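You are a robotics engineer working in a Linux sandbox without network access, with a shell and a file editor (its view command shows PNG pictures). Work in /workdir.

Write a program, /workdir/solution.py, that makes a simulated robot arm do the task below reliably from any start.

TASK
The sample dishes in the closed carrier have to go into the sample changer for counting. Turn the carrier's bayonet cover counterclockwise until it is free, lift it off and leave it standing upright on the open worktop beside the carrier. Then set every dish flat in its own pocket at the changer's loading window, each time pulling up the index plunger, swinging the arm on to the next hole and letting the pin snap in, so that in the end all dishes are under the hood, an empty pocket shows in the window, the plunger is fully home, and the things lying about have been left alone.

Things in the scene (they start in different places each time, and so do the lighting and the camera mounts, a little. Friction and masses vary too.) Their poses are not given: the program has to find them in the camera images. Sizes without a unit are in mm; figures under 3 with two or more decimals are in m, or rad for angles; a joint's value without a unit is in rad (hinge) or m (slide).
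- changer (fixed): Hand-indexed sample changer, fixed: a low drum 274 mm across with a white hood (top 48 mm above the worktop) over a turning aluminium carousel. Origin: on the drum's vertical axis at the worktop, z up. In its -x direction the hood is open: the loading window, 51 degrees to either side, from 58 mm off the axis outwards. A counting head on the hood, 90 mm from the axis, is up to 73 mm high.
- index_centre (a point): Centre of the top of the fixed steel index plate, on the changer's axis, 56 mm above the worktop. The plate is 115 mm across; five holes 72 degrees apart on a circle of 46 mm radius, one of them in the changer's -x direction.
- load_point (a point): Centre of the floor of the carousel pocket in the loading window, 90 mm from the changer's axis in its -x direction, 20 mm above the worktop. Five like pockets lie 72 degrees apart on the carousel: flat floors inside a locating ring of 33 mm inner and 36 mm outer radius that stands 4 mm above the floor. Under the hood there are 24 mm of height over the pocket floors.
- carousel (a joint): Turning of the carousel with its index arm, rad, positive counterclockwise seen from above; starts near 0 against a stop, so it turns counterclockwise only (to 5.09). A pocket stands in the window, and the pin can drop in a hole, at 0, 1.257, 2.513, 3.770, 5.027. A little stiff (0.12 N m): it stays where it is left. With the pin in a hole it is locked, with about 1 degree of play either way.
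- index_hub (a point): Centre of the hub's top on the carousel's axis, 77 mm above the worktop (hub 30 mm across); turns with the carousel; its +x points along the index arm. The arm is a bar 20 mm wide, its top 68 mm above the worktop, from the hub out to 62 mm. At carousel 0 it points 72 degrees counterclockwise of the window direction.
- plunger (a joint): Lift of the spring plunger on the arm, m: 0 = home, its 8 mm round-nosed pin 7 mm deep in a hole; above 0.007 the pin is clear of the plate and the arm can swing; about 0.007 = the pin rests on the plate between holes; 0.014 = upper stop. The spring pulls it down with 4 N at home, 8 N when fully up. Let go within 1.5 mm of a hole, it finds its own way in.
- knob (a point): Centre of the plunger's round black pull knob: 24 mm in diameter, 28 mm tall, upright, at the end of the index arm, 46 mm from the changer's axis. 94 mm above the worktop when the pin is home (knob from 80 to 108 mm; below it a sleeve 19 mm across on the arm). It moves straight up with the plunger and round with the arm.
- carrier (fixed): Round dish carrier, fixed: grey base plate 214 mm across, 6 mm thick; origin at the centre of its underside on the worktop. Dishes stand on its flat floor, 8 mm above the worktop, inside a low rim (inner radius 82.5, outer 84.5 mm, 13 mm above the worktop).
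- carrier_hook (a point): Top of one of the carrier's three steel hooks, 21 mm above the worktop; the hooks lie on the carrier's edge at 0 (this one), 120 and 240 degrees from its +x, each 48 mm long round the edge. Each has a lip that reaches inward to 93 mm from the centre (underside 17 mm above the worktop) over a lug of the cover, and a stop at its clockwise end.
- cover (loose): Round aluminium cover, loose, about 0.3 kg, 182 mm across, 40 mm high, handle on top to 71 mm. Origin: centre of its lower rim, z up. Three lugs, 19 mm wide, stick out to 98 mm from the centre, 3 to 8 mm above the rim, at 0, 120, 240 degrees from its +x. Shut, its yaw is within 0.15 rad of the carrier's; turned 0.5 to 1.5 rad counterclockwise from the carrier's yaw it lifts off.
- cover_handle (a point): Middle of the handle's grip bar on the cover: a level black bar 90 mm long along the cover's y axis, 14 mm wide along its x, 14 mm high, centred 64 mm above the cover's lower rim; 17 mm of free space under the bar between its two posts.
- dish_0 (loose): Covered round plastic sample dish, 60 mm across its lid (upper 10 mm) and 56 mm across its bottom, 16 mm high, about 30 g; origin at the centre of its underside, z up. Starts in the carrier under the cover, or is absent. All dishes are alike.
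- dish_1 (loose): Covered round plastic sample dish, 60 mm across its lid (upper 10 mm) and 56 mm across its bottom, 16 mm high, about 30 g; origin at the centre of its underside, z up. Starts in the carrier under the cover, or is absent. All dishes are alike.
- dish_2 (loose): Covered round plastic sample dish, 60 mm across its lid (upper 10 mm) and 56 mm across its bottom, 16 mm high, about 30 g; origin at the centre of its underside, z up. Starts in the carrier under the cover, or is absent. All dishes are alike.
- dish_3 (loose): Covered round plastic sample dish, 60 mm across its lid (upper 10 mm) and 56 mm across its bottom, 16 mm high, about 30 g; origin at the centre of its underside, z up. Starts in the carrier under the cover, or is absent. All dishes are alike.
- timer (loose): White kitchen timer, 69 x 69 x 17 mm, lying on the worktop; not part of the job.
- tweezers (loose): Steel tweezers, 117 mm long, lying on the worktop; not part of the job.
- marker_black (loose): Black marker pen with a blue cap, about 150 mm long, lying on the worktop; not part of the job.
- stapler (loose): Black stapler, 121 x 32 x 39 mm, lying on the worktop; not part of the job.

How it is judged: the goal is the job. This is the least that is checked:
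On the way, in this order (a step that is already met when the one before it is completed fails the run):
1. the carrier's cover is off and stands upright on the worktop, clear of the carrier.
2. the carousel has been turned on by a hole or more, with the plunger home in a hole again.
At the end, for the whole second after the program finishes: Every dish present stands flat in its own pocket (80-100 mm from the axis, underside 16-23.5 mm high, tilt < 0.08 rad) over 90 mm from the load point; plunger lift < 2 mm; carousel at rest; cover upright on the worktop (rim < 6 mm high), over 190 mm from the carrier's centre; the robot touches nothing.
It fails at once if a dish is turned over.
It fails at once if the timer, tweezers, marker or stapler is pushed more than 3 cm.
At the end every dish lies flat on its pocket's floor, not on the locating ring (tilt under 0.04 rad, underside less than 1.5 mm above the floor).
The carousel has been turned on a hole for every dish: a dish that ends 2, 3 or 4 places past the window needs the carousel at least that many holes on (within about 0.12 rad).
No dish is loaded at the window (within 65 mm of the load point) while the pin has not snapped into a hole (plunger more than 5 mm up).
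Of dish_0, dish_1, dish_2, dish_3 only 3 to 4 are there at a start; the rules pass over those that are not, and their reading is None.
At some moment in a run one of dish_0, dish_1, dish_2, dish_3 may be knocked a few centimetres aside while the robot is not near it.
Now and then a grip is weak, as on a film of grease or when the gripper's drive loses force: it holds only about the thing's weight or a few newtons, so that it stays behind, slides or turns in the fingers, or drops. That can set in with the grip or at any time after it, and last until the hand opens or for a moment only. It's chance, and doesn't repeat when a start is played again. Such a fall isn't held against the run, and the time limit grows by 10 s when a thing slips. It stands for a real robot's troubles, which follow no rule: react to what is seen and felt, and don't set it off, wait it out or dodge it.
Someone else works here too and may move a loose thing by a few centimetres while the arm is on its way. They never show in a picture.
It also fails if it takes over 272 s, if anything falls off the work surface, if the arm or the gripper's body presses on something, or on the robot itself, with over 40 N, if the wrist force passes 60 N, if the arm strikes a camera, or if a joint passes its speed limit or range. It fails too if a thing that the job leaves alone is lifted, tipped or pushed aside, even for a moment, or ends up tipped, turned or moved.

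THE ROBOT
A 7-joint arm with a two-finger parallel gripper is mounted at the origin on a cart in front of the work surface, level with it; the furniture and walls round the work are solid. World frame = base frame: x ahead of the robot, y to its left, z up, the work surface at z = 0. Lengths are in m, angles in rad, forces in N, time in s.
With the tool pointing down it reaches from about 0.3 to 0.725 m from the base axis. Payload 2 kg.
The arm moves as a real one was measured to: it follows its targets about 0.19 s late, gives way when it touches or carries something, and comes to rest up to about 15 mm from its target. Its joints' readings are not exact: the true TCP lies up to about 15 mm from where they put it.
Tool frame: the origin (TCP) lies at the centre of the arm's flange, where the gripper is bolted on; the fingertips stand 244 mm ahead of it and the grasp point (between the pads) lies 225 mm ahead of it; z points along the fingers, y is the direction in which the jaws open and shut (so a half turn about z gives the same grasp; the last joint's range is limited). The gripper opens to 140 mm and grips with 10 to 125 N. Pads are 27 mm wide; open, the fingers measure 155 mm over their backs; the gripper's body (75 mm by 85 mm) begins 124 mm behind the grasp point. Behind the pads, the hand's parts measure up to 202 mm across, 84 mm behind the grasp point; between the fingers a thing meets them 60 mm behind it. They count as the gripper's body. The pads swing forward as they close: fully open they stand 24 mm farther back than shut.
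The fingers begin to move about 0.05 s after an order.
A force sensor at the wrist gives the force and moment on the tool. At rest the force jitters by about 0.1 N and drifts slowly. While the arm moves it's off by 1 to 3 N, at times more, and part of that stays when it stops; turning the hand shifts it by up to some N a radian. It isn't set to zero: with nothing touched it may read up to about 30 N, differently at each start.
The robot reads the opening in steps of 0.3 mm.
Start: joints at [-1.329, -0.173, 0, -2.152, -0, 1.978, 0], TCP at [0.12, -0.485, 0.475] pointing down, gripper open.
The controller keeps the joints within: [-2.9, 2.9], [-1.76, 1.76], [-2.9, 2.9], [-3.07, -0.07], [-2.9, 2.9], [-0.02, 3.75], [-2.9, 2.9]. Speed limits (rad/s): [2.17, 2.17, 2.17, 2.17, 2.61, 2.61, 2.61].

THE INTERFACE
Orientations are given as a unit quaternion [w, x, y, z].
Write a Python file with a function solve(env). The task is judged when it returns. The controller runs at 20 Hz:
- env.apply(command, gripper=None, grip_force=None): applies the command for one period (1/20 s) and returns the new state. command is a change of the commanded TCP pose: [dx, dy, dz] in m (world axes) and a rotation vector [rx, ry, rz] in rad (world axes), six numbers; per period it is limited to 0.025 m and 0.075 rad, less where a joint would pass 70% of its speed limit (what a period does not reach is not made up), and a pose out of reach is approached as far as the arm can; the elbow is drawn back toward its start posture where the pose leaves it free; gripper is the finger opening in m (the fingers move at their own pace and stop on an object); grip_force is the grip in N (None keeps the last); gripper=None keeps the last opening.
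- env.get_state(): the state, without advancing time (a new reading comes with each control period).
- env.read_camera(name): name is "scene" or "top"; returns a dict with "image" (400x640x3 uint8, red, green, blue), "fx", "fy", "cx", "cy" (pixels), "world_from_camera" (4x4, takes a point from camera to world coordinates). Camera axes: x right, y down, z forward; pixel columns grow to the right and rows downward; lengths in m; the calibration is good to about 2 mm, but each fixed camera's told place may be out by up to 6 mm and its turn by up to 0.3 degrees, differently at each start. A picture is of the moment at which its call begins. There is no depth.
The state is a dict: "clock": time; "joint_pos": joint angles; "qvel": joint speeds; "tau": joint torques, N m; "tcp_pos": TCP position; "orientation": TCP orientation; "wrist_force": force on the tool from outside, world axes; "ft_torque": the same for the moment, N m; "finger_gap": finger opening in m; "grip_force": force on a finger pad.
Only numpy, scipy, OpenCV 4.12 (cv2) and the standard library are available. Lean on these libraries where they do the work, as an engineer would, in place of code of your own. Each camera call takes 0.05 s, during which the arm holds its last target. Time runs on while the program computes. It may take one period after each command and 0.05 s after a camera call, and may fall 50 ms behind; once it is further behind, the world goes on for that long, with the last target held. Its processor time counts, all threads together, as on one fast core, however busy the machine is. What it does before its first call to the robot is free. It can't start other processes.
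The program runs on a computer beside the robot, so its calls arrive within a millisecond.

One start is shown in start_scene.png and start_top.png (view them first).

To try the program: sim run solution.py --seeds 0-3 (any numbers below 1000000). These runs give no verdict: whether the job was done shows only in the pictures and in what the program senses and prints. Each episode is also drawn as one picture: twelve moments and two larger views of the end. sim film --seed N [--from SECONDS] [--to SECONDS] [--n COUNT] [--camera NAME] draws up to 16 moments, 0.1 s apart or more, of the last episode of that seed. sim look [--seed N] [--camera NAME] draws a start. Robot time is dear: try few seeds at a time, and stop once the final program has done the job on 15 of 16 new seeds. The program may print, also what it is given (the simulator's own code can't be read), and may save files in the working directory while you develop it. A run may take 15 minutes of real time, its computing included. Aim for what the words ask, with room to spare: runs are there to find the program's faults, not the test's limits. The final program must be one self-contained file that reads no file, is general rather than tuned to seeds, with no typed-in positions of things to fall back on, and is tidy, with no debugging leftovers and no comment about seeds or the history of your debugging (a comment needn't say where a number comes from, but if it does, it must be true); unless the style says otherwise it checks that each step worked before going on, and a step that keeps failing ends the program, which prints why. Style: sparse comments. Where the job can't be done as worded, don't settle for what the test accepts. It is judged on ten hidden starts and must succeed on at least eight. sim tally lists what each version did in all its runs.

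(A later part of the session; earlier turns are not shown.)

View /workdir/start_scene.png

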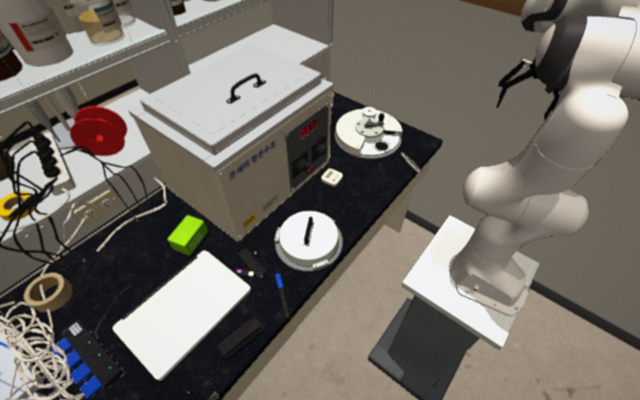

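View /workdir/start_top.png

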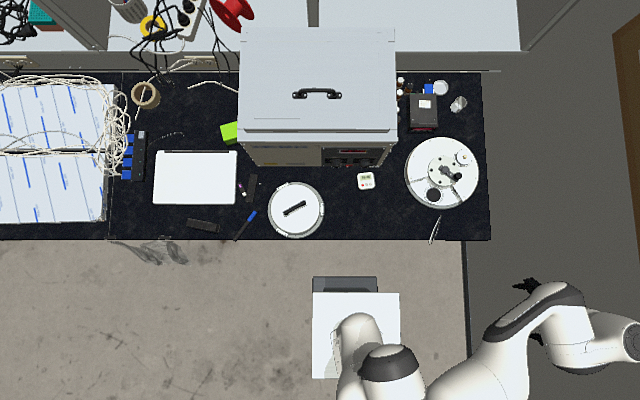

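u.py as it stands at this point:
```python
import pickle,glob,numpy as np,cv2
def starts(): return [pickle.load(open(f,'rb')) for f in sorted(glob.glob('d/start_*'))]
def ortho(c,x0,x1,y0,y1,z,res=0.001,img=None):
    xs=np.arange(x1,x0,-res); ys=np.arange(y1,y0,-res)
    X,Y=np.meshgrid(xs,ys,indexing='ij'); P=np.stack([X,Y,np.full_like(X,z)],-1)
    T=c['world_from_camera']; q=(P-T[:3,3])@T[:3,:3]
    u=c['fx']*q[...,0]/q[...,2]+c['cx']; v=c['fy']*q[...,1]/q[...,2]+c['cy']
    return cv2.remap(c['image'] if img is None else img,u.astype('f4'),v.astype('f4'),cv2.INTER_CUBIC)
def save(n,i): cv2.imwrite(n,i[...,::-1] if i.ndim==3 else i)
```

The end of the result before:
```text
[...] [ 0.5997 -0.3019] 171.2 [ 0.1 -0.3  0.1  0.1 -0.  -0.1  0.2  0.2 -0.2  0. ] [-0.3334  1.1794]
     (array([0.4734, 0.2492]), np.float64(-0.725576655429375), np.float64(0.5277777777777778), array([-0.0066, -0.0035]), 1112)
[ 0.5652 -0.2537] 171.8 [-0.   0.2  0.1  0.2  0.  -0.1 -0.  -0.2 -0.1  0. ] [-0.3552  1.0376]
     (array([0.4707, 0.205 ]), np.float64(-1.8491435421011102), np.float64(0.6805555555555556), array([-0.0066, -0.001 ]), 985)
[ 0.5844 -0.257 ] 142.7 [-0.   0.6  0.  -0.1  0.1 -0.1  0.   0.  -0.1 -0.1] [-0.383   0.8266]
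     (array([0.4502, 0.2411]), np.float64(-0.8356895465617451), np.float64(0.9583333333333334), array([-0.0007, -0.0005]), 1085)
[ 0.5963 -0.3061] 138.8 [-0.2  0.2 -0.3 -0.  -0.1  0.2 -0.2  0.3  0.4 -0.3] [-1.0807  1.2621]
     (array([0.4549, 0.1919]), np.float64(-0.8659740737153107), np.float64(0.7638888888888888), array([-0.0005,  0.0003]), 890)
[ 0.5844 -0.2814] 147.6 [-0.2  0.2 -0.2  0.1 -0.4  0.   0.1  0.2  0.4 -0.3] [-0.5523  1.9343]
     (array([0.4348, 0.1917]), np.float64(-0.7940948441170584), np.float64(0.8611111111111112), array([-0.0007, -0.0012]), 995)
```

```bash
cd /workdir; cat > arm0.py <<'E'
import pickle,time
from scipy.spatial.transform import Rotation as Rot
TIP=0.244
def down(yaw):
    c,s=np.cos(yaw),np.sin(yaw)
    return Rot.from_matrix([[-s,c,0],[c,s,0],[0,0,-1]])
class Arm:
    def __init__(self,env):
        self.env=env; self.s=env.get_state(); self.log=[]; self.tag=''
        self.cp=self.s['tcp_pos'].copy(); self.cr=self.rot
        self.goal=self.tip; y=self.cr.as_matrix()[:,1]; self.yaw=np.arctan2(y[1],y[0])
        self.bp=np.zeros(3); self.br=np.zeros(3); self.g=None; self.gf=None
    @property
    def rot(self): return Rot.from_quat(self.s['orientation'],scalar_first=True)
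    @property
    def tip(self): return self.s['tcp_pos']+self.rot.apply([0,0,TIP])
    def step(self):
        r=Rot.from_rotvec(self.br)*down(self.yaw); p=self.goal+[0,0,TIP]+self.bp
        d=p-self.cp; w=(r*self.cr.inv()).as_rotvec()
        self.cp=p; self.cr=r
        self.s=self.env.apply(np.r_[d,w],self.g,self.gf)
        self.log.append(dict(self.s,tag=self.tag,goal=self.goal.copy(),yaw=self.yaw,tip=self.tip,bp=self.bp.copy(),br=self.br.copy(),er=(down(self.yaw)*self.rot.inv()).as_rotvec()))
    def move(self,p,yaw=None,T=1):
        p0,y0=self.goal.copy(),self.yaw; yaw=y0 if yaw is None else yaw; n=int(T*20)
        for i in range(1,n+1):
            u=(1-np.cos(np.pi*i/n))/2
            self.goal=p0+u*(np.array(p)-p0); self.yaw=y0+u*(yaw-y0); self.step()
    def wait(self,T):
        for i in range(int(T*20)): self.step()
    def settle(self,T,k=0.12):
        for i in range(int(T*20)):
            self.bp+=k*(self.goal+[0,0,TIP]-self.s['tcp_pos']); self.br+=k*(down(self.yaw)*self.rot.inv()).as_rotvec(); self.step()
E
cat > e1.py <<'E'
def solve(env):
    a=Arm(env); pics=[]
    def pic(): pics.append((env.read_camera('top'),env.read_camera('scene')))
    v=View(env.read_camera('top')); pic()
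    k,_=find_disc(v,0.107,0.01);b=v.fit_circle(k,0.107,0.006,1,0.016)[0]
    c,ang,*_=locate_cover(v,b,0.006)
    yaw=ang+np.pi/2; yaw=-1.6+wrap(yaw+1.6,np.pi)
    try:
        a.g=0.07
        a.tag='m1';a.move([0.42,-0.2,0.2],None,2);a.wait(1)
        a.tag='m2';a.move([*b,0.13],yaw,2.5);a.wait(1)
        a.tag='settle';a.settle(2); pic()
        a.tag='down';a.move([*b,0.075],None,1);a.wait(.5)
        a.tag='settle2';a.settle(1.5); pic()
        a.tag='touch';f0=a.s['wrist_force'].copy()
        for i in range(120):
            a.goal[2]-=0.0007;a.step()
            if a.s['wrist_force'][2]-f0[2]>12: break
        a.wait(.5)
        a.tag='up';a.move([*b,a.tip[2]+0.017],None,.6);a.wait(.5);a.settle(1)
        a.tag='grip';a.g=0;a.gf=50;a.wait(1.5);pic()
        a.tag='turn';a.move(a.goal,yaw+1.0,2);a.wait(.7);pic()
        a.tag='lift';f0=a.s['wrist_force'].copy();z0=a.goal[2]
        for i in range(60):
            a.goal[2]+=0.001;a.step()
            if a.s['wrist_force'][2]-f0[2]<-20: return
        a.wait(.5);pic()
        a.tag='carry';a.move([0.445,b[1]-0.225,a.goal[2]],None,2);a.wait(.5);a.settle(1);pic()
        a.tag='place';f0=a.s['wrist_force'].copy()
        for i in range(120):
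            a.goal[2]-=0.001;a.step()
            if a.s['wrist_force'][2]-f0[2]>7: break
        a.wait(.5)
        a.tag='open';a.g=0.07;a.wait(1);a.move([*a.goal[:2],0.16],None,1);pic()
        a.tag='away';a.move([0.45,-0.3,0.16],-2,2);a.wait(.5);pic()
    finally:
        pickle.dump((a.log,pics,b),open('d/e1_%d.pkl'%time.time_ns(),'wb'))
E
cat vis.py arm0.py e1.py > x.py; sim run x.py --seeds 0; cat > show.py <<'E'
from u import *
import sys
np.set_printoptions(precision=1,suppress=True,linewidth=220,floatmode='fixed',sign=' ')
L,pics,b=pickle.load(open(sorted(glob.glob('d/'+sys.argv[1]+'_*'))[-1],'rb'))
f0=L[0]['wrist_force'];t0=L[0]['ft_torque']
for l in L[::int(sys.argv[2])]:
    print('%5.2f %-7s'%(l['clock'],l['tag']),'tip',l['tip']*1e3,'err',(l['tip']-l['goal'])*1e3,'er',l['er']*1e3,'bp',l['bp']*1e3,'F',l['wrist_force']-f0,'Mz %.2f gap %.1f gf %.0f'%((l['ft_torque']-t0)[2],l['finger_gap']*1e3,l['grip_force']))
E
python3 show.py e1 4
```

```text
seed 0: ran (40.3 s)
  peaks (forces smoothed over 0.04 s; joint_speed as a share of its limit): {'wrist_N': 14.59, 'joint_speed': 0.62}
seed 0 drawn, picture: /workdir/pics/film_13_0.png
1 run
 0.20 m1      tip [ 120.0 -485.9  231.9] err [-0.5 -0.4  0.0] er [ 1.8  0.4 -0.0] bp [ 0.0  0.0  0.0] F [ 0.0  0.0  0.0] Mz 0.00 gap 140.0 gf 0
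 0.40 m1      tip [ 121.0 -485.6  231.9] err [-10.4 -10.6   1.2] er [ 1.9  0.0 -2.3] bp [ 0.0  0.0  0.0] F [-0.6 -0.2  0.4] Mz -0.02 gap 92.6 gf 0
 0.60 m1      tip [ 131.8 -479.7  229.7] err [-24.1 -28.1   1.7] er [ -1.8  -4.1 -12.3] bp [ 0.0  0.0  0.0] F [-1.5 -0.8  0.1] Mz -0.00 gap 70.2 gf 0
 0.80 m1      tip [ 158.2 -457.8  225.7] err [-33.4 -40.1   1.4] er [ -9.3 -12.3 -17.5] bp [ 0.0  0.0  0.0] F [-1.2 -0.1 -0.6] Mz -0.01 gap 70.2 gf 0
 1.00 m1      tip [ 197.5 -421.5  222.7] err [-37.5 -45.1   3.1] er [-14.6 -15.7 -21.2] bp [ 0.0  0.0  0.0] F [ 0.2  0.1 -0.9] Mz -0.01 gap 70.2 gf 0
 1.20 m1      tip [ 242.2 -376.3  219.4] err [-39.6 -44.6   4.7] er [-17.6 -19.1 -23.5] bp [ 0.0  0.0  0.0] F [ 1.4  1.5 -0.4] Mz -0.02 gap 70.2 gf 0
 1.40 m1      tip [ 288.6 -329.6  215.0] err [-38.8 -41.3   5.2] er [-13.7 -20.7 -24.8] bp [ 0.0  0.0  0.0] F [ 0.2  2.5 -0.6] Mz -0.03 gap 70.2 gf 0
 1.60 m1      tip [ 332.1 -285.3  210.4] err [-35.3 -35.2   4.8] er [ -7.1 -20.8 -24.9] bp [ 0.0  0.0  0.0] F [ 0.5  1.9  0.5] Mz -0.01 gap 70.2 gf 0
 1.80 m1      tip [ 366.8 -247.1  207.9] err [-31.1 -26.1   5.6] er [  4.8 -18.3 -23.5] bp [ 0.0  0.0  0.0] F [-0.4  1.2 -0.1] Mz -0.02 gap 70.2 gf 0
 2.00 m1      tip [ 391.2 -218.4  203.4] err [-24.7 -14.5   2.9] er [ 11.9 -16.2 -21.4] bp [ 0.0  0.0  0.0] F [ 0.5  0.6  0.1] Mz -0.02 gap 70.2 gf 0
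 2.20 m1      tip [ 407.4 -201.7  200.8] err [-12.6  -1.7   0.8] er [  6.7 -12.5 -18.2] bp [ 0.0  0.0  0.0] F [-0.5  0.4  0.3] Mz -0.02 gap 70.2 gf 0
 2.40 m1      tip [ 413.3 -196.5  199.7] err [-6.7  3.5 -0.3] er [ -1.0 -10.4 -15.4] bp [ 0.0  0.0  0.0] F [ 0.1  0.5 -0.5] Mz -0.02 gap 70.2 gf 0
 2.60 m1      tip [ 414.0 -196.4  199.7] err [-6.0  3.6 -0.3] er [ -8.9  -6.7 -11.5] bp [ 0.0  0.0  0.0] F [-0.0 -0.1 -0.0] Mz -0.03 gap 70.2 gf 0
 2.80 m1      tip [ 414.4 -195.5  199.9] err [-5.6  4.5 -0.1] er [-13.4  -4.2 -10.1] bp [ 0.0  0.0  0.0] F [ 0.4  0.0 -0.2] Mz -0.02 gap 70.2 gf 0
 3.00 m1      tip [ 414.6 -194.9  200.0] err [-5.4  5.1  0.0] er [-14.1  -3.8 -10.1] bp [ 0.0  0.0  0.0] F [ 0.1 -0.3  0.1] Mz -0.02 gap 70.2 gf 0
 3.20 m2      tip [ 414.7 -194.8  200.0] err [-5.4  4.7  0.1] er [-14.5  -3.8  -9.8] bp [ 0.0  0.0  0.0] F [ 0.2 -0.0  0.0] Mz -0.01 gap 70.2 gf 0
 3.40 m2      tip [ 415.2 -193.6  199.9] err [-6.0 -4.5  1.6] er [-15.5  -3.8  -3.4] bp [ 0.0  0.0  0.0] F [-0.3 -0.6  0.4] Mz -0.01 gap 70.2 gf 0
 3.60 m2      tip [ 419.5 -183.8  199.8] err [ -4.3 -18.4   5.2] er [-16.9  -4.0   4.8] bp [ 0.0  0.0  0.0] F [-0.7 -0.3 -0.8] Mz -0.03 gap 70.2 gf 0
 3.80 m2      tip [ 425.1 -161.1  195.5] err [ -2.7 -31.2   6.6] er [-19.1 -11.2  10.6] bp [ 0.0  0.0  0.0] F [ 0.5 -1.0  1.1] Mz -0.03 gap 70.2 gf 0
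 4.00 m2      tip [ 430.6 -127.2  187.3] err [ -2.1 -42.4   5.4] er [-14.5 -20.7  13.1] bp [ 0.0  0.0  0.0] F [-1.4  0.5 -0.2] Mz -0.02 gap 70.2 gf 0
 4.20 m2      tip [435.9 -82.4 179.7] err [ -2.5 -49.4   6.0] er [ -4.5 -25.1  13.6] bp [ 0.0  0.0  0.0] F [ 1.0 -1.4  1.4] Mz -0.03 gap 70.2 gf 0
 4.40 m2      tip [441.1 -29.6 172.4] err [ -3.4 -51.8   7.4] er [  1.2 -22.8  14.7] bp [ 0.0  0.0  0.0] F [-1.6  0.8  0.2] Mz -0.03 gap 70.2 gf 0
 4.60 m2      tip [ 444.3   24.5  166.8] err [ -6.2 -53.1  10.5] er [ 10.1 -14.4  15.2] bp [ 0.0  0.0  0.0] F [ 0.4  1.0  0.2] Mz -0.03 gap 70.2 gf 0
 4.80 m2      tip [ 446.3   77.8  158.1] err [-10.0 -51.5  10.0] er [14.2 -4.5 15.4] bp [ 0.0  0.0  0.0] F [-1.3 -0.4 -0.9] Mz -0.03 gap 70.2 gf 0
 5.00 m2      tip [ 448.0  130.4  149.5] err [-13.3 -44.0   8.4] er [ 3.0 -3.0 16.9] bp [ 0.0  0.0  0.0] F [ 0.4 -0.5 -0.0] Mz -0.03 gap 70.2 gf 0
 5.20 m2      tip [ 452.1  173.9  143.5] err [-13.1 -36.0   8.0] er [-0.9 -3.7 13.4] bp [ 0.0  0.0  0.0] F [-0.6 -1.1 -1.1] Mz -0.03 gap 70.2 gf 0
 5.40 m2      tip [ 456.1  207.7  137.9] err [-11.7 -26.0   6.1] er [-2.0 -6.5  6.7] bp [ 0.0  0.0  0.0] F [-1.6  1.4 -1.5] Mz -0.03 gap 70.2 gf 0
 5.60 m2      tip [ 458.6  231.7  133.2] err [-10.4 -12.4   3.2] er [ -3.3 -10.7  -2.4] bp [ 0.0  0.0  0.0] F [-1.3  1.0  0.4] Mz -0.03 gap 70.2 gf 0
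 5.80 m2      tip [ 460.7  241.9  130.7] err [-8.3 -2.7  0.7] er [ -5.6 -14.1  -8.3] bp [ 0.0  0.0  0.0] F [-0.6  0.7  0.0] Mz -0.04 gap 70.2 gf 0
 6.00 m2      tip [ 462.4  242.0  129.9] err [-6.6 -2.5 -0.1] er [ -6.7 -15.3  -7.2] bp [ 0.0  0.0  0.0] F [-0.2  0.4  0.4] Mz -0.05 gap 70.2 gf 0
 6.20 m2      tip [ 462.8  241.7  130.1] err [-6.2 -2.9  0.1] er [ -6.8 -15.0  -6.3] bp [ 0.0  0.0  0.0] F [-0.8  0.4  0.0] Mz -0.05 gap 70.2 gf 0
 6.40 m2      tip [ 462.7  241.9  130.1] err [-6.3 -2.6  0.1] er [ -6.9 -15.0  -6.9] bp [ 0.0  0.0  0.0] F [-0.8  0.3 -0.2] Mz -0.05 gap 70.2 gf 0
 6.60 m2      tip [ 462.7  242.0  130.1] err [-6.3 -2.6  0.1] er [ -6.9 -15.0  -7.0] bp [ 0.0  0.0  0.0] F [-0.7  0.3 -0.0] Mz -0.04 gap 70.2 gf 0
 6.80 settle  tip [ 462.8  242.0  130.1] err [-6.2 -2.6  0.1] er [ -6.7 -14.8  -7.0] bp [ 0.9  1.5 -0.0] F [-0.9  0.4 -0.0] Mz -0.04 gap 70.2 gf 0
 7.00 settle  tip [ 464.3  242.3  130.7] err [-4.7 -2.2  0.7] er [ -3.7 -10.5  -5.3] bp [ 2.2  3.4 -0.2] F [-1.1  0.5  0.2] Mz -0.04 gap 70.2 gf 0
 7.20 settle  tip [ 466.6  243.7  130.7] err [-2.4 -0.8  0.7] er [-1.3 -4.6 -2.8] bp [ 3.0  4.5 -0.5] F [-1.0  0.6  0.1] Mz -0.03 gap 70.2 gf 0
 7.40 settle  tip [ 468.3  244.6  130.1] err [-0.7  0.0  0.1] er [-0.1 -1.6 -0.9] bp [ 3.4  4.8 -0.8] F [-0.8  0.2  0.3] Mz -0.03 gap 70.2 gf 0
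 7.60 settle  tip [ 469.1  244.7  129.7] err [ 0.1  0.2 -0.3] er [ 0.2 -0.7  0.2] bp [ 3.5  4.8 -0.7] F [-0.6  0.2 -0.2] Mz -0.04 gap 70.2 gf 0
 7.80 settle  tip [ 469.4  244.7  129.7] err [ 0.4  0.2 -0.3] er [ 0.2 -0.4  0.5] bp [ 3.3  4.7 -0.6] F [-0.3  0.5 -0.2] Mz -0.04 gap 70.2 gf 0
 8.00 settle  tip [ 469.4  244.7  129.7] err [ 0.4  0.1 -0.3] er [ 0.3 -0.2  0.4] bp [ 3.0  4.6 -0.5] F [-0.5  0.4 -0.1] Mz -0.03 gap 70.2 gf 0
 8.20 settle  tip [ 469.4  244.7  129.7] err [ 0.4  0.2 -0.3] er [ 0.5 -0.2  0.4] bp [ 2.8  4.4 -0.3] F [-0.3  0.3 -0.1] Mz -0.03 gap 70.2 gf 0
 8.40 settle  tip [ 469.4  244.7  129.7] err [ 0.4  0.1 -0.3] er [ 0.7 -0.2  0.4] bp [ 2.6  4.3 -0.2] F [-0.5  0.1 -0.1] Mz -0.03 gap 70.2 gf 0
 8.60 settle  tip [ 469.4  244.6  129.6] err [ 0.4  0.1 -0.4] er [ 0.8 -0.1  0.4] bp [ 2.4  4.2  0.0] F [-0.5  0.3  0.1] Mz -0.04 gap 70.2 gf 0
 8.90 down    tip [ 469.4  244.7  129.6] err [ 0.4  0.1  2.6] er [ 0.9  0.0  0.3] bp [ 2.3  4.1  0.1] F [-0.7  0.3 -0.1] Mz -0.04 gap 70.2 gf 0
 9.10 down    tip [ 470.6  245.3  128.3] err [  1.6   0.8  13.4] er [-0.6  1.9  0.3] bp [ 2.3  4.1  0.1] F [-1.4 -0.0  0.4] Mz -0.03 gap 70.2 gf 0
 9.30 down    tip [ 472.9  246.9  118.5] err [  3.9   2.4  20.3] er [-3.4  3.1  0.1] bp [ 2.3  4.1  0.1] F [-0.8 -0.2  0.1] Mz -0.03 gap 70.2 gf 0
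 9.50 down    tip [ 473.3  247.1  100.5] err [  4.3   2.6  17.4] er [-3.4  1.6  0.1] bp [ 2.3  4.1  0.1] F [-1.3  0.3  0.1] Mz -0.04 gap 70.2 gf 0
 9.70 down    tip [ 472.9  247.0   84.4] err [ 3.9  2.4  9.0] er [-2.4 -1.0  0.2] bp [ 2.3  4.1  0.1] F [-0.6  0.1 -0.5] Mz -0.04 gap 70.2 gf 0
 9.90 down    tip [ 472.7  247.0   76.7] err [ 3.7  2.4  1.7] er [-1.4 -3.4  0.2] bp [ 2.3  4.1  0.1] F [-1.2  0.4 -0.2] Mz -0.04 gap 70.2 gf 0
10.10 down    tip [ 472.9  247.0   76.2] err [ 3.9  2.4  1.2] er [-0.9 -2.9  0.0] bp [ 2.3  4.1  0.1] F [-0.9 -0.1  0.6] Mz -0.04 gap 70.2 gf 0
10.30 settle2 tip [ 473.0  246.9   76.2] err [ 4.0  2.4  1.2] er [-0.3 -2.4 -0.1] bp [ 1.8  3.9 -0.1] F [-0.8 -0.2  0.7] Mz -0.04 gap 70.2 gf 0
10.50 settle2 tip [ 473.1  246.7   76.1] err [ 4.1  2.2  1.1] er [ 0.2 -2.0 -0.1] bp [-0.4  2.8 -0.6] F [-0.7  0.2  0.8] Mz -0.04 gap 70.2 gf 0
10.70 settle2 tip [ 472.4  246.3   74.8] err [ 3.5  1.8 -0.2] er [ 0.7 -1.6 -0.2] bp [-2.5  1.7 -1.0] F [-0.2 -0.1  0.8] Mz -0.04 gap 70.2 gf 0
10.90 settle2 tip [ 471.3  245.6   73.0] err [ 2.3  1.1 -2.0] er [ 1.6 -2.0 -0.4] bp [-4.2  0.9 -0.6] F [-0.6  0.2  0.4] Mz -0.02 gap 70.2 gf 0
11.10 settle2 tip [ 470.6  245.1   72.0] err [ 1.6  0.6 -3.0] er [ 2.2 -2.2 -0.4] bp [-5.4  0.2  0.6] F [-0.9 -0.1 -0.1] Mz -0.04 gap 70.2 gf 0
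11.30 settle2 tip [ 470.4  244.8   72.3] err [ 1.4  0.3 -2.7] er [ 2.6 -1.4 -0.4] bp [-6.3 -0.3  2.1] F [-1.2 -0.0  0.0] Mz -0.04 gap 70.2 gf 0
11.50 settle2 tip [ 470.2  244.5   73.8] err [ 1.2 -0.0 -1.2] er [ 2.3  0.9 -0.4] bp [-7.1 -0.7  3.1] F [-1.1  0.2 -0.8] Mz -0.04 gap 70.2 gf 0
11.70 settle2 tip [ 469.8  244.1   75.0] err [ 0.8 -0.4  0.0] er [ 2.1  2.7 -0.5] bp [-7.4 -0.8  3.4] F [-1.0  0.0  0.0] Mz -0.03 gap 70.2 gf 0
12.00 touch   tip [ 469.3  243.7   75.3] err [ 0.3 -0.8  2.4] er [ 2.6  3.1 -0.5] bp [-7.4 -0.9  3.4] F [-0.5  0.1 -0.2] Mz -0.03 gap 70.2 gf 0
12.20 touch   tip [ 468.6  243.2   74.2] err [-0.4 -1.3  4.1] er [ 3.0  2.9 -0.4] bp [-7.4 -0.9  3.4] F [-0.5  0.0  0.2] Mz -0.03 gap 70.2 gf 0
12.40 touch   tip [ 467.9  242.7   72.5] err [-1.1 -1.8  5.2] er [ 2.8  3.8 -0.4] bp [-7.4 -0.9  3.4] F [-1.4  0.6 -0.0] Mz -0.03 gap 70.2 gf 0
12.60 touch   tip [ 467.2  242.3   70.8] err [-1.8 -2.2  6.3] er [ 2.5  4.9 -0.4] bp [-7.4 -0.9  3.4] F [-0.4  0.7  0.3] Mz -0.03 gap 70.2 gf 0
12.80 touch   tip [ 466.6  241.9   69.2] err [-2.4 -2.6  7.5] er [ 2.1  6.0 -0.4] bp [-7.4 -0.9  3.4] F [-0.7  0.7  0.1] Mz -0.03 gap 70.2 gf 0
13.00 touch   tip [ 466.0  241.6   67.6] err [-3.0 -3.0  8.7] er [ 1.8  7.1 -0.4] bp [-7.4 -0.9  3.4] F [-0.5 -0.2  0.2] Mz -0.02 gap 70.2 gf 0
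13.20 touch   tip [ 465.7  241.4   65.2] err [-3.2 -3.1  9.1] er [ 1.6  7.5 -0.5] bp [-7.4 -0.9  3.4] F [-0.8  0.2  0.6] Mz -0.04 gap 70.2 gf 0
13.40 touch   tip [ 465.7  241.4   62.3] err [-3.3 -3.1  9.0] er [ 1.5  7.5 -0.5] bp [-7.4 -0.9  3.4] F [-1.1  0.1  0.1] Mz -0.03 gap 70.2 gf 0
13.60 touch   tip [ 465.7  241.4   59.4] err [-3.3 -3.1  8.9] er [ 1.5  7.4 -0.5] bp [-7.4 -0.9  3.4] F [-1.1  0.2 -0.1] Mz -0.03 gap 70.2 gf 0
13.80 touch   tip [ 465.8  241.5   56.6] err [-3.2 -3.1  8.9] er [ 1.5  7.3 -0.5] bp [-7.4 -0.9  3.4] F [-1.0 -0.3  0.4] Mz -0.04 gap 70.2 gf 0
14.00 touch   tip [ 465.8  241.5   53.8] err [-3.2 -3.1  8.9] er [ 1.4  7.3 -0.5] bp [-7.4 -0.9  3.4] F [-1.1  0.7  0.7] Mz -0.03 gap 70.2 gf 0
14.20 touch   tip [ 465.8  241.5   51.0] err [-3.2 -3.0  8.9] er [ 1.4  7.3 -0.5] bp [-7.4 -0.9  3.4] F [-0.9  0.4  0.2] Mz -0.04 gap 70.2 gf 0
14.40 touch   tip [ 465.8  241.5   48.2] err [-3.2 -3.0  8.9] er [ 1.4  7.3 -0.5] bp [-7.4 -0.9  3.4] F [-0.6 -0.3 -0.0] Mz -0.03 gap 70.2 gf 0
14.60 touch   tip [ 465.8  241.5   45.4] err [-3.2 -3.0  8.9] er [ 1.3  7.3 -0.5] bp [-7.4 -0.9  3.4] F [-0.9  0.3  0.2] Mz -0.03 gap 70.2 gf 0
14.80 touch   tip [ 466.1  241.7   44.3] err [-2.9 -2.9 10.6] er [ 1.0  8.1 -0.6] bp [-7.4 -0.9  3.4] F [-2.2 -0.6  2.7] Mz -0.03 gap 70.2 gf 1
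15.00 touch   tip [ 466.1  241.7   44.2] err [-2.9 -2.9 13.3] er [ 1.1  8.4 -0.7] bp [-7.4 -0.9  3.4] F [-2.8 -0.8  4.8] Mz -0.02 gap 70.2 gf 3
15.20 touch   tip [ 466.1  241.7   44.2] err [-2.9 -2.8 16.1] er [ 1.0  8.8 -0.8] bp [-7.4 -0.9  3.4] F [-3.9 -1.5  7.5] Mz -0.04 gap 70.2 gf 4
15.40 touch   tip [ 466.2  241.7   44.1] err [-2.8 -2.8 18.8] er [ 1.0  9.2 -0.9] bp [-7.4 -0.9  3.4] F [-4.6 -1.7  9.8] Mz -0.03 gap 70.2 gf 5
15.60 touch   tip [ 466.2  241.7   44.0] err [-2.8 -2.8 21.5] er [ 0.9  9.6 -0.9] bp [-7.4 -0.9  3.4] F [-5.6 -2.6 12.4] Mz -0.03 gap 70.2 gf 6
15.80 touch   tip [ 466.2  241.7   44.0] err [-2.7 -2.8 21.5] er [ 0.9  9.9 -1.0] bp [-7.4 -0.9  3.4] F [-5.9 -2.4 13.2] Mz -0.02 gap 70.2 gf 7
16.00 touch   tip [ 466.2  241.7   44.0] err [-2.8 -2.8 21.5] er [ 1.0  9.9 -1.1] bp [-7.4 -0.9  3.4] F [-5.8 -2.4 13.4] Mz -0.02 gap 70.2 gf 7
16.20 up      tip [ 466.2  241.7   44.0] err [-2.7 -2.8 18.9] er [ 1.1 10.0 -1.1] bp [-7.4 -0.9  3.4] F [-5.9 -2.5 13.3] Mz -0.02 gap 70.2 gf 7
16.40 up      tip [ 466.3  241.8   44.2] err [-2.6 -2.7  2.4] er [ 1.1 10.3 -1.2] bp [-7.4 -0.9  3.4] F [-5.2 -2.0  7.5] Mz -0.03 gap 69.8 gf 4
16.60 up      tip [ 466.9  242.0   45.1] err [ -2.1  -2.5 -13.3] er [ 0.3 12.0 -1.1] bp [-7.4 -0.9  3.4] F [-1.2 -0.0 -0.6] Mz -0.03 gap 70.2 gf 0
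16.80 up      tip [ 471.6  244.2   53.7] err [ 2.6 -0.3 -7.2] er [-6.9 26.6 -0.9] bp [-7.4 -0.9  3.4] F [-0.3  0.5  0.3] Mz -0.03 gap 70.2 gf 0
17.00 up      tip [ 473.0  245.0   59.4] err [ 4.0  0.5 -1.6] er [-9.8 32.9 -1.1] bp [-7.4 -0.9  3.4] F [-0.8 -0.3  0.4] Mz -0.03 gap 70.2 gf 0
17.20 up      tip [ 473.0  245.0   59.6] err [ 4.0  0.4 -1.4] er [-9.7 33.0 -1.1] bp [-7.4 -0.9  3.4] F [-0.7 -0.2  0.3] Mz -0.02 gap 70.2 gf 0
17.40 up      tip [ 471.8  244.3   59.3] err [ 2.8 -0.3 -1.7] er [-7.8 29.4 -1.0] bp [-5.4  0.1  4.2] F [-1.2 -0.2 -0.1] Mz -0.03 gap 70.2 gf 0
17.60 up      tip [ 468.8  242.6   60.0] err [-0.1 -1.9 -1.0] er [-1.2 17.2 -0.8] bp [-3.3  1.2  5.0] F [-1.2  0.1 -1.2] Mz -0.03 gap 70.2 gf 0
17.80 up      tip [ 468.3  242.2   62.5] err [-0.7 -2.3  1.5] er [ 3.0  9.7 -0.6] bp [-1.4  2.1  5.1] F [-0.9  0.5  0.3] Mz -0.03 gap 70.2 gf 0
18.00 up      tip [ 468.5  242.2   64.1] err [-0.5 -2.3  3.2] er [ 4.6  6.7 -0.6] bp [-0.1  2.8  4.0] F [-0.9  0.6  0.1] Mz -0.03 gap 70.2 gf 0
18.20 up      tip [ 468.5  242.2   64.4] err [-0.5 -2.3  3.4] er [ 5.1  5.6 -0.5] bp [ 0.8  3.4  2.4] F [-0.9  0.1 -0.1] Mz -0.04 gap 70.2 gf 0
18.40 grip    tip [ 468.4  242.6   63.2] err [-0.5 -2.0  2.3] er [ 4.9  3.6  0.7] bp [ 0.8  3.4  2.4] F [-0.6  0.1  0.0] Mz -0.04 gap 35.1 gf 0
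18.60 grip    tip [ 470.7  244.0   63.6] err [ 1.7 -0.5  2.6] er [ 3.2  5.3  1.2] bp [ 0.8  3.4  2.4] F [-0.2  0.7 -1.8] Mz -0.08 gap 11.1 gf 51
18.80 grip    tip [ 470.8  244.0   63.4] err [ 1.8 -0.5  2.4] er [ 3.2  4.7  1.6] bp [ 0.8  3.4  2.4] F [-0.7  0.4 -0.2] Mz -0.06 gap 11.1 gf 51
19.00 grip    tip [ 470.8  244.0   63.4] err [ 1.8 -0.5  2.4] er [ 3.2  4.7  1.6] bp [ 0.8  3.4  2.4] F [-0.8  0.2  0.2] Mz -0.06 gap 11.1 gf 51
19.20 grip    tip [ 470.8  244.0   63.4] err [ 1.8 -0.5  2.4] er [ 3.2  4.7  1.6] bp [ 0.8  3.4  2.4] F [-0.6  0.2  0.2] Mz -0.06 gap 11.1 gf 51
19.40 grip    tip [ 470.8  244.0   63.4] err [ 1.8 -0.5  2.4] er [ 3.2  4.7  1.6] bp [ 0.8  3.4  2.4] F [-0.9  0.2  0.2] Mz -0.07 gap 11.1 gf 51
19.60 grip    tip [ 470.8  244.0   63.3] err [ 1.8 -0.5  2.4] er [ 3.3  4.7  1.6] bp [ 0.8  3.4  2.4] F [-0.6  0.4  0.2] Mz -0.06 gap 11.1 gf 51
19.90 turn    tip [ 470.8  244.0   63.4] err [ 1.8 -0.5  2.4] er [ 3.3  4.7  7.8] bp [ 0.8  3.4  2.4] F [-0.9  0.5  0.1] Mz -0.06 gap 11.1 gf 51
20.10 turn    tip [ 470.8  244.1   63.3] err [ 1.8 -0.5  2.4] er [  3.2   4.8  54.4] bp [ 0.8  3.4  2.4] F [-0.1 -0.0 -0.3] Mz -0.12 gap 11.1 gf 51
20.30 turn    tip [ 471.3  244.3   63.4] err [ 2.3 -0.2  2.4] er [   2.8    5.2  106.3] bp [ 0.8  3.4  2.4] F [-0.2 -0.1  0.1] Mz -0.42 gap 11.1 gf 51
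20.50 turn    tip [ 471.2  244.3   63.4] err [ 2.2 -0.2  2.4] er [   2.8    5.1  170.2] bp [ 0.8  3.4  2.4] F [-1.0 -0.8  1.4] Mz -1.44 gap 11.1 gf 58
20.70 turn    tip [ 471.2  244.3   63.5] err [ 2.2 -0.3  2.5] er [   2.4    4.5  232.4] bp [ 0.8  3.4  2.4] F [-0.9 -0.5  1.2] Mz -2.47 gap 11.4 gf 78
20.90 turn    tip [ 471.1  244.1   63.5] err [ 2.1 -0.5  2.6] er [   0.1    2.0  283.7] bp [ 0.8  3.4  2.4] F [-2.4 -0.0  1.5] Mz -3.29 gap 11.4 gf 97
21.10 turn    tip [ 470.6  244.7   63.6] err [ 1.6  0.1  2.6] er [   1.0    1.1  201.9] bp [ 0.8  3.4  2.4] F [ 1.0 -4.5 -0.1] Mz -0.42 gap 11.1 gf 51
21.30 turn    tip [ 470.5  243.2   63.5] err [ 1.5 -1.4  2.5] er [  1.9  -1.2 195.6] bp [ 0.8  3.4  2.4] F [-4.0 -0.7  2.4] Mz -1.90 gap 11.4 gf 65
21.50 turn    tip [ 470.4  243.1   63.5] err [ 1.4 -1.4  2.6] er [  1.8  -1.7 205.0] bp [ 0.8  3.4  2.4] F [-4.5 -1.3  3.1] Mz -2.83 gap 11.4 gf 84
21.70 turn    tip [ 470.4  243.0   63.6] err [ 1.5 -1.6  2.6] er [  1.7  -2.1 191.6] bp [ 0.8  3.4  2.4] F [-5.1 -1.8  3.7] Mz -3.17 gap 11.4 gf 93
21.90 turn    tip [ 470.1  243.8   63.7] err [ 1.2 -0.7  2.8] er [ 1.8 -2.1 86.1] bp [ 0.8  3.4  2.4] F [-3.7 -2.1  2.3] Mz -0.18 gap 11.1 gf 52
22.10 turn    tip [ 469.7  244.5   63.7] err [ 0.7 -0.0  2.8] er [ 1.6 -2.3 37.1] bp [ 0.8  3.4  2.4] F [-4.3 -3.0  2.7] Mz -0.24 gap 11.1 gf 52
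22.30 turn    tip [ 469.8  244.5   63.8] err [ 0.8 -0.0  2.8] er [ 1.6 -2.3 29.6] bp [ 0.8  3.4  2.4] F [-2.2 -2.7  0.7] Mz -0.27 gap 11.1 gf 51
22.50 turn    tip [ 469.8  244.5   63.8] err [ 0.8 -0.0  2.8] er [ 1.6 -2.3 28.4] bp [ 0.8  3.4  2.4] F [-1.8 -2.8  0.4] Mz -0.28 gap 11.1 gf 51
22.80 lift    tip [ 469.9  244.5   63.8] err [ 0.9 -0.0 -1.1] er [ 1.5 -2.2 27.9] bp [ 0.8  3.4  2.4] F [-2.1 -2.8 -0.2] Mz -0.26 gap 11.1 gf 51
23.00 lift    tip [ 470.1  244.5   64.0] err [ 1.1 -0.0 -4.9] er [ 1.4 -1.9 26.8] bp [ 0.8  3.4  2.4] F [-2.7 -3.2 -0.7] Mz -0.24 gap 11.1 gf 51
23.20 lift    tip [ 470.4  244.3   64.6] err [ 1.4 -0.3 -8.4] er [ 1.9 -2.7 25.5] bp [ 0.8  3.4  2.4] F [-2.4 -2.6 -2.8] Mz -0.19 gap 11.1 gf 51
23.40 lift    tip [ 470.6  244.3   66.0] err [  1.6  -0.2 -11.0] er [ 3.1 -4.7 24.1] bp [ 0.8  3.4  2.4] F [-2.2 -2.7 -2.8] Mz -0.17 gap 11.1 gf 51
23.60 lift    tip [ 470.9  244.4   68.2] err [  1.9  -0.1 -12.8] er [ 4.6 -7.5 23.4] bp [ 0.8  3.4  2.4] F [-1.8 -2.8 -3.0] Mz -0.16 gap 11.1 gf 51
23.80 lift    tip [ 471.4  244.6   71.9] err [  2.4   0.1 -13.1] er [ 5.0 -7.8 22.9] bp [ 0.8  3.4  2.4] F [-2.4 -1.5 -2.7] Mz -0.16 gap 11.1 gf 51
24.00 lift    tip [ 471.5  244.8   76.6] err [  2.5   0.3 -12.3] er [ 5.2 -7.5 22.4] bp [ 0.8  3.4  2.4] F [-3.3 -1.9 -2.7] Mz -0.16 gap 11.1 gf 51
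24.20 lift    tip [ 470.4  245.2   80.7] err [  1.4   0.7 -12.3] er [ 6.2 -8.7 20.5] bp [ 0.8  3.4  2.4] F [-3.0 -1.6 -2.3] Mz -0.15 gap 11.1 gf 51
24.40 lift    tip [ 470.1  245.6   84.6] err [  1.1   1.1 -12.4] er [ 6.5 -8.8 19.6] bp [ 0.8  3.4  2.4] F [-3.3 -1.7 -2.3] Mz -0.15 gap 11.1 gf 51
24.60 lift    tip [ 470.1  245.6   88.6] err [  1.1   1.1 -12.4] er [ 6.7 -8.8 19.5] bp [ 0.8  3.4  2.4] F [-3.3 -1.2 -1.8] Mz -0.15 gap 11.1 gf 51
24.80 lift    tip [ 470.1  245.7   92.5] err [  1.2   1.1 -12.4] er [ 7.0 -8.7 19.3] bp [ 0.8  3.4  2.4] F [-3.9 -0.9 -2.2] Mz -0.14 gap 11.1 gf 51
25.00 lift    tip [ 470.2  245.7   96.5] err [  1.2   1.2 -12.4] er [ 7.2 -8.6 19.1] bp [ 0.8  3.4  2.4] F [-3.7 -1.8 -2.6] Mz -0.15 gap 11.1 gf 51
25.20 lift    tip [ 470.2  245.7  100.5] err [  1.2   1.2 -12.4] er [ 7.5 -8.6 19.1] bp [ 0.8  3.4  2.4] F [-3.2 -1.7 -2.3] Mz -0.15 gap 11.1 gf 51
25.40 lift    tip [ 470.3  245.6  104.5] err [  1.3   1.1 -12.4] er [ 7.8 -8.5 19.2] bp [ 0.8  3.4  2.4] F [-3.3 -1.5 -2.3] Mz -0.15 gap 11.1 gf 51
25.60 lift    tip [ 470.4  245.6  108.5] err [  1.4   1.1 -12.4] er [ 8.0 -8.4 19.2] bp [ 0.8  3.4  2.4] F [-3.0 -2.2 -2.6] Mz -0.15 gap 11.1 gf 51
25.80 lift    tip [ 470.5  245.6  112.1] err [ 1.6  1.1 -8.9] er [ 7.9 -7.8 19.2] bp [ 0.8  3.4  2.4] F [-3.7 -1.6 -2.0] Mz -0.15 gap 11.1 gf 51
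26.00 lift    tip [ 470.6  245.6  112.8] err [ 1.6  1.1 -8.1] er [ 7.8 -7.3 19.2] bp [ 0.8  3.4  2.4] F [-3.4 -1.5 -2.1] Mz -0.14 gap 11.1 gf 51
26.30 carry   tip [ 470.5  245.6  112.8] err [ 1.7  2.5 -8.2] er [ 7.9 -7.4 19.2] bp [ 0.8  3.4  2.4] F [-3.3 -1.4 -2.2] Mz -0.15 gap 11.1 gf 51
26.50 carry   tip [ 470.9  244.1  112.8] err [ 3.3 11.8 -8.2] er [ 8.4 -8.2 19.4] bp [ 0.8  3.4  2.4] F [-3.7 -1.1 -1.9] Mz -0.14 gap 11.1 gf 51
26.70 carry   tip [ 473.1  235.4  113.7] err [ 7.6 23.9 -7.3] er [ 9.9 -9.7 18.8] bp [ 0.8  3.4  2.4] F [-3.4 -0.2 -2.6] Mz -0.15 gap 11.1 gf 51
26.90 carry   tip [ 472.1  215.4  113.7] err [ 9.7 32.3 -7.3] er [ 12.1 -14.1  18.8] bp [ 0.8  3.4  2.4] F [-3.9 -0.7 -3.0] Mz -0.15 gap 11.1 gf 51
27.10 carry   tip [ 468.6  185.2  113.9] err [ 9.7 35.6 -7.1] er [ 12.9 -21.2  21.0] bp [ 0.8  3.4  2.4] F [-1.5 -1.1 -2.7] Mz -0.16 gap 11.1 gf 51
27.30 carry   tip [ 463.7  150.9  114.6] err [ 8.5 36.5 -6.4] er [  9.9 -28.2  24.0] bp [ 0.8  3.4  2.4] F [-2.4 -1.9 -4.1] Mz -0.16 gap 11.1 gf 51
27.50 carry   tip [ 458.1  116.4  115.2] err [ 6.5 35.4 -5.8] er [  3.8 -34.0  27.1] bp [ 0.8  3.4  2.4] F [-2.9 -0.3 -0.7] Mz -0.16 gap 11.1 gf 51
27.70 carry   tip [ 453.1   83.1  115.7] err [ 4.6 30.6 -5.2] er [  1.6 -36.5  28.1] bp [ 0.8  3.4  2.4] F [-3.5 -1.6 -2.7] Mz -0.16 gap 11.1 gf 51
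27.90 carry   tip [ 448.9   55.2  116.2] err [ 2.6 23.4 -4.8] er [  0.5 -37.3  28.2] bp [ 0.8  3.4  2.4] F [-2.4 -2.9 -2.6] Mz -0.17 gap 11.1 gf 51
28.10 carry   tip [ 445.8   35.7  116.5] err [ 0.6 14.8 -4.5] er [ -0.5 -37.4  27.7] bp [ 0.8  3.4  2.4] F [-2.6 -2.1 -2.0] Mz -0.16 gap 11.1 gf 51
28.30 carry   tip [ 444.0   26.4  116.7] err [-1.0  6.8 -4.3] er [ -1.7 -37.4  27.1] bp [ 0.8  3.4  2.4] F [-3.6 -1.3 -2.0] Mz -0.16 gap 11.1 gf 51
28.50 carry   tip [ 443.5   24.5  116.7] err [-1.5  4.9 -4.2] er [ -2.0 -37.4  26.2] bp [ 0.8  3.4  2.4] F [-3.2 -1.8 -2.3] Mz -0.17 gap 11.1 gf 51
28.70 carry   tip [ 443.5   24.6  116.8] err [-1.5  5.1 -4.2] er [ -0.4 -37.3  24.7] bp [ 0.8  3.4  2.4] F [-2.9 -1.4 -2.1] Mz -0.17 gap 11.1 gf 51
28.90 carry   tip [ 443.3   24.1  117.0] err [-1.7  4.5 -4.0] er [  1.0 -36.7  21.3] bp [-2.8  1.0  4.5] F [-3.1 -1.5 -2.2] Mz -0.16 gap 11.1 gf 51
29.10 carry   tip [ 443.1   22.1  118.6] err [-1.9  2.5 -2.4] er [ -0.2 -28.6  12.9] bp [-5.9 -0.9  6.2] F [-2.8 -1.4 -2.0] Mz -0.16 gap 11.1 gf 51
29.30 carry   tip [ 443.7   20.4  120.7] err [-1.3  0.8 -0.3] er [ -2.3 -13.1   5.5] bp [-7.8 -1.6  7.0] F [-3.6 -1.8 -2.2] Mz -0.15 gap 11.1 gf 51
29.50 carry   tip [ 443.7   19.8  121.8] err [-1.3  0.3  0.8] er [-2.8 -2.7  0.7] bp [-8.2 -1.6  6.9] F [-3.5 -1.1 -2.3] Mz -0.15 gap 11.1 gf 51
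29.70 carry   tip [ 443.7   19.8  121.8] err [-1.3  0.2  0.9] er [-1.6  1.6 -1.5] bp [-7.6 -1.4  6.5] F [-3.2 -1.5 -2.9] Mz -0.15 gap 11.1 gf 51
30.00 place   tip [ 444.0   19.4  121.4] err [-1.0 -0.1  4.4] er [ 0.1  3.7 -2.2] bp [-7.6 -1.4  6.5] F [-3.3 -1.3 -2.8] Mz -0.14 gap 11.1 gf 51
30.20 place   tip [ 443.4   19.1  119.1] err [-1.6 -0.4  6.1] er [ 1.1  6.3 -2.7] bp [-7.6 -1.4  6.5] F [-3.2 -1.6 -2.3] Mz -0.15 gap 11.1 gf 51
30.40 place   tip [ 442.4   18.7  116.2] err [-2.6 -0.8  7.2] er [ 2.1  8.3 -3.3] bp [-7.6 -1.4  6.5] F [-2.8 -1.5 -2.5] Mz -0.15 gap 11.1 gf 51
30.60 place   tip [ 441.5   18.4  113.4] err [-3.5 -1.2  8.5] er [ 3.0 10.6 -3.9] bp [-7.6 -1.4  6.5] F [-3.0 -1.9 -2.1] Mz -0.16 gap 11.1 gf 51
30.80 place   tip [ 441.1   18.0  110.1] err [-3.9 -1.5  9.1] er [ 4.2 12.0 -4.5] bp [-7.6 -1.4  6.5] F [-3.5 -1.3 -2.2] Mz -0.15 gap 11.1 gf 51
31.00 place   tip [ 441.1   17.6  106.1] err [-3.9 -1.9  9.1] er [ 5.6 12.2 -5.0] bp [-7.6 -1.4  6.5] F [-3.5 -1.6 -1.9] Mz -0.16 gap 11.1 gf 51
31.20 place   tip [ 441.1   17.3  102.0] err [-3.9 -2.2  9.0] er [ 6.9 12.2 -5.5] bp [-7.6 -1.4  6.5] F [-3.1 -1.4 -2.1] Mz -0.16 gap 11.1 gf 51
31.40 place   tip [ 441.2   17.0   98.0] err [-3.8 -2.6  9.0] er [ 8.0 12.3 -6.0] bp [-7.6 -1.4  6.5] F [-3.4 -1.7 -2.3] Mz -0.14 gap 11.1 gf 51
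31.60 place   tip [ 441.2   16.7   94.0] err [-3.8 -2.8  9.1] er [ 9.1 12.4 -6.4] bp [-7.6 -1.4  6.5] F [-3.5 -1.9 -2.2] Mz -0.14 gap 11.1 gf 51
31.80 place   tip [ 441.3   16.4   90.0] err [-3.7 -3.1  9.1] er [10.0 12.6 -6.8] bp [-7.6 -1.4  6.5] F [-3.1 -1.7 -2.2] Mz -0.15 gap 11.1 gf 51
32.00 place   tip [ 441.3   16.2   86.1] err [-3.7 -3.3  9.1] er [10.8 12.7 -7.1] bp [-7.6 -1.4  6.5] F [-3.2 -1.5 -2.5] Mz -0.14 gap 11.1 gf 51
32.20 place   tip [ 441.3   16.0   82.1] err [-3.7 -3.5  9.1] er [11.6 12.7 -7.5] bp [-7.6 -1.4  6.5] F [-3.3 -1.6 -2.4] Mz -0.15 gap 11.1 gf 51
32.40 place   tip [ 441.3   15.8   78.1] err [-3.7 -3.7  9.1] er [12.3 12.8 -7.8] bp [-7.6 -1.4  6.5] F [-3.3 -1.0 -2.2] Mz -0.14 gap 11.1 gf 51
32.60 place   tip [ 441.4   15.7   74.1] err [-3.6 -3.9  9.2] er [12.9 12.9 -8.1] bp [-7.6 -1.4  6.5] F [-3.4 -2.2 -2.1] Mz -0.15 gap 11.1 gf 51
32.80 place   tip [ 441.4   15.5   70.1] err [-3.6 -4.0  9.2] er [13.4 13.0 -8.4] bp [-7.6 -1.4  6.5] F [-3.5 -1.7 -2.1] Mz -0.14 gap 11.1 gf 51
33.00 place   tip [ 441.4   15.4   66.2] err [-3.6 -4.1  9.2] er [13.9 13.1 -8.6] bp [-7.6 -1.4  6.5] F [-3.8 -1.7 -1.8] Mz -0.14 gap 11.1 gf 51
33.20 place   tip [ 441.5   15.3   62.2] err [-3.5 -4.2  9.2] er [14.3 13.1 -8.9] bp [-7.6 -1.4  6.5] F [-2.9 -1.4 -2.1] Mz -0.14 gap 11.1 gf 51
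33.40 place   tip [ 441.5   15.2   58.2] err [-3.5 -4.3  9.2] er [14.6 13.2 -9.1] bp [-7.6 -1.4  6.5] F [-3.2 -1.2 -2.1] Mz -0.15 gap 11.1 gf 51
33.60 place   tip [ 441.8   15.3   57.2] err [-3.2 -4.3 12.2] er [14.9 13.9 -9.4] bp [-7.6 -1.4  6.5] F [-3.6 -1.5  1.8] Mz -0.17 gap 11.1 gf 52
33.80 place   tip [ 442.0   15.3   57.1] err [-3.0 -4.3 16.2] er [15.0 14.6 -9.5] bp [-7.6 -1.4  6.5] F [-4.2 -1.6  4.8] Mz -0.15 gap 11.1 gf 52
34.00 place   tip [ 442.6   15.3   57.1] err [-2.4 -4.3 16.2] er [15.1 16.3 -9.6] bp [-7.6 -1.4  6.5] F [-4.7 -1.7  6.2] Mz -0.16 gap 11.1 gf 52
34.20 place   tip [ 442.6   15.3   57.1] err [-2.4 -4.3 16.2] er [15.3 16.4 -9.7] bp [-7.6 -1.4  6.5] F [-4.9 -1.5  5.9] Mz -0.17 gap 11.1 gf 52
34.40 open    tip [ 443.0   15.3   56.6] err [-2.0 -4.2 15.7] er [15.4 18.1 -9.9] bp [-7.6 -1.4  6.5] F [-3.5 -1.8  0.4] Mz -0.14 gap 21.2 gf 0
34.60 open    tip [ 443.8   15.1   51.2] err [-1.2 -4.4 10.3] er [15.3 20.5 -9.9] bp [-7.6 -1.4  6.5] F [-3.4 -1.9  0.3] Mz -0.14 gap 68.9 gf 0
34.80 open    tip [ 443.6   14.9   49.5] err [-1.4 -4.6  8.5] er [15.6 18.9 -9.8] bp [-7.6 -1.4  6.5] F [-3.4 -1.3  0.3] Mz -0.14 gap 70.2 gf 0
35.00 open    tip [ 443.6   14.9   49.5] err [-1.4 -4.6  8.5] er [15.7 19.1 -9.9] bp [-7.6 -1.4  6.5] F [-3.3 -1.4  0.3] Mz -0.14 gap 70.2 gf 0
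35.20 open    tip [ 443.6   14.9   49.5] err [-1.4 -4.6  8.6] er [ 15.8  19.1 -10.0] bp [-7.6 -1.4  6.5] F [-3.4 -1.3  0.4] Mz -0.14 gap 70.2 gf 0
35.40 open    tip [ 443.7   14.9   49.5] err [-1.3 -4.6  5.6] er [ 15.9  19.2 -10.0] bp [-7.6 -1.4  6.5] F [-3.3 -1.5  0.3] Mz -0.14 gap 70.2 gf 0
35.60 open    tip [ 444.1   14.9   50.1] err [ -0.9  -4.6 -15.4] er [ 16.0  20.4 -10.1] bp [-7.6 -1.4  6.5] F [-3.7 -1.5 -0.4] Mz -0.14 gap 70.2 gf 0
35.80 open    tip [ 449.0   15.0   64.3] err [  4.0  -4.5 -36.2] er [ 15.8  30.6 -10.0] bp [-7.6 -1.4  6.5] F [-2.7 -1.3 -1.5] Mz -0.14 gap 70.2 gf 0
36.00 open    tip [ 451.5   14.6   99.8] err [  6.5  -4.9 -35.7] er [16.9 31.1 -9.5] bp [-7.6 -1.4  6.5] F [-2.7 -1.8  0.7] Mz -0.13 gap 70.2 gf 0
36.20 open    tip [ 452.6   14.3  138.3] err [  7.6  -5.2 -18.8] er [17.6 38.3 -9.2] bp [-7.6 -1.4  6.5] F [-4.5 -2.2  0.3] Mz -0.14 gap 70.2 gf 0
36.50 away    tip [ 452.4   14.3  164.0] err [ 7.4 -3.3  4.0] er [ 17.8  48.7 -12.2] bp [-7.6 -1.4  6.5] F [-3.3 -1.4  0.3] Mz -0.11 gap 70.2 gf 0
36.70 away    tip [ 452.0   11.8  164.0] err [ 6.7  9.6  4.0] er [ 18.5  47.4 -27.7] bp [-7.6 -1.4  6.5] F [-3.8 -0.9  0.0] Mz -0.12 gap 70.2 gf 0
36.90 away    tip [452.1  -2.5 163.9] err [  6.4  24.7   3.9] er [ 18.1  46.5 -44.4] bp [-7.6 -1.4  6.5] F [-2.7 -0.6 -0.3] Mz -0.12 gap 70.2 gf 0
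37.10 away    tip [450.9 -32.1 163.7] err [  4.6  35.6   3.7] er [ 11.8  45.5 -55.0] bp [-7.6 -1.4  6.5] F [-2.9 -2.3  0.5] Mz -0.12 gap 70.2 gf 0
37.30 away    tip [449.0 -71.8 165.0] err [  1.9  43.5   5.0] er [  3.9  49.2 -60.8] bp [-7.6 -1.4  6.5] F [-2.9 -1.7 -0.8] Mz -0.12 gap 70.2 gf 0
37.50 away    tip [ 448.7 -118.0  166.8] err [  0.8  47.3   6.8] er [ -0.1  54.6 -62.7] bp [-7.6 -1.4  6.5] F [-2.7 -2.8 -0.7] Mz -0.10 gap 70.2 gf 0
37.70 away    tip [ 448.8 -167.7  167.5] err [  0.2  45.0   7.5] er [  2.5  57.2 -60.5] bp [-7.6 -1.4  6.5] F [-1.6 -1.7  0.3] Mz -0.09 gap 70.2 gf 0
37.90 away    tip [ 449.0 -216.8  167.6] err [-0.3 36.4  7.6] er [ 12.5  56.7 -54.7] bp [-7.6 -1.4  6.5] F [-3.9 -2.3  2.7] Mz -0.08 gap 70.2 gf 0
38.10 away    tip [ 448.3 -259.4  167.2] err [-1.4 23.2  7.2] er [ 25.7  51.0 -45.3] bp [-7.6 -1.4  6.5] F [-2.1 -1.8  2.1] Mz -0.08 gap 70.2 gf 0
38.30 away    tip [ 448.4 -288.7  166.6] err [-1.5  9.4  6.6] er [ 30.4  45.3 -30.4] bp [-7.6 -1.4  6.5] F [-2.4 -0.5 -0.2] Mz -0.08 gap 70.2 gf 0
38.50 away    tip [ 449.2 -304.0  165.7] err [-0.8 -4.0  5.7] er [ 30.6  41.7 -14.4] bp [-7.6 -1.4  6.5] F [-2.7 -1.2  0.2] Mz -0.07 gap 70.2 gf 0
38.70 away    tip [ 450.2 -306.8  165.0] err [ 0.2 -6.8  5.0] er [ 30.2  39.6 -11.2] bp [-7.6 -1.4  6.5] F [-2.2 -0.6 -0.4] Mz -0.08 gap 70.2 gf 0
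38.90 away    tip [ 451.0 -305.7  165.2] err [ 1.0 -5.7  5.2] er [ 30.0  39.5 -13.2] bp [-7.6 -1.4  6.5] F [-2.4 -0.7  0.1] Mz -0.07 gap 70.2 gf 0
```

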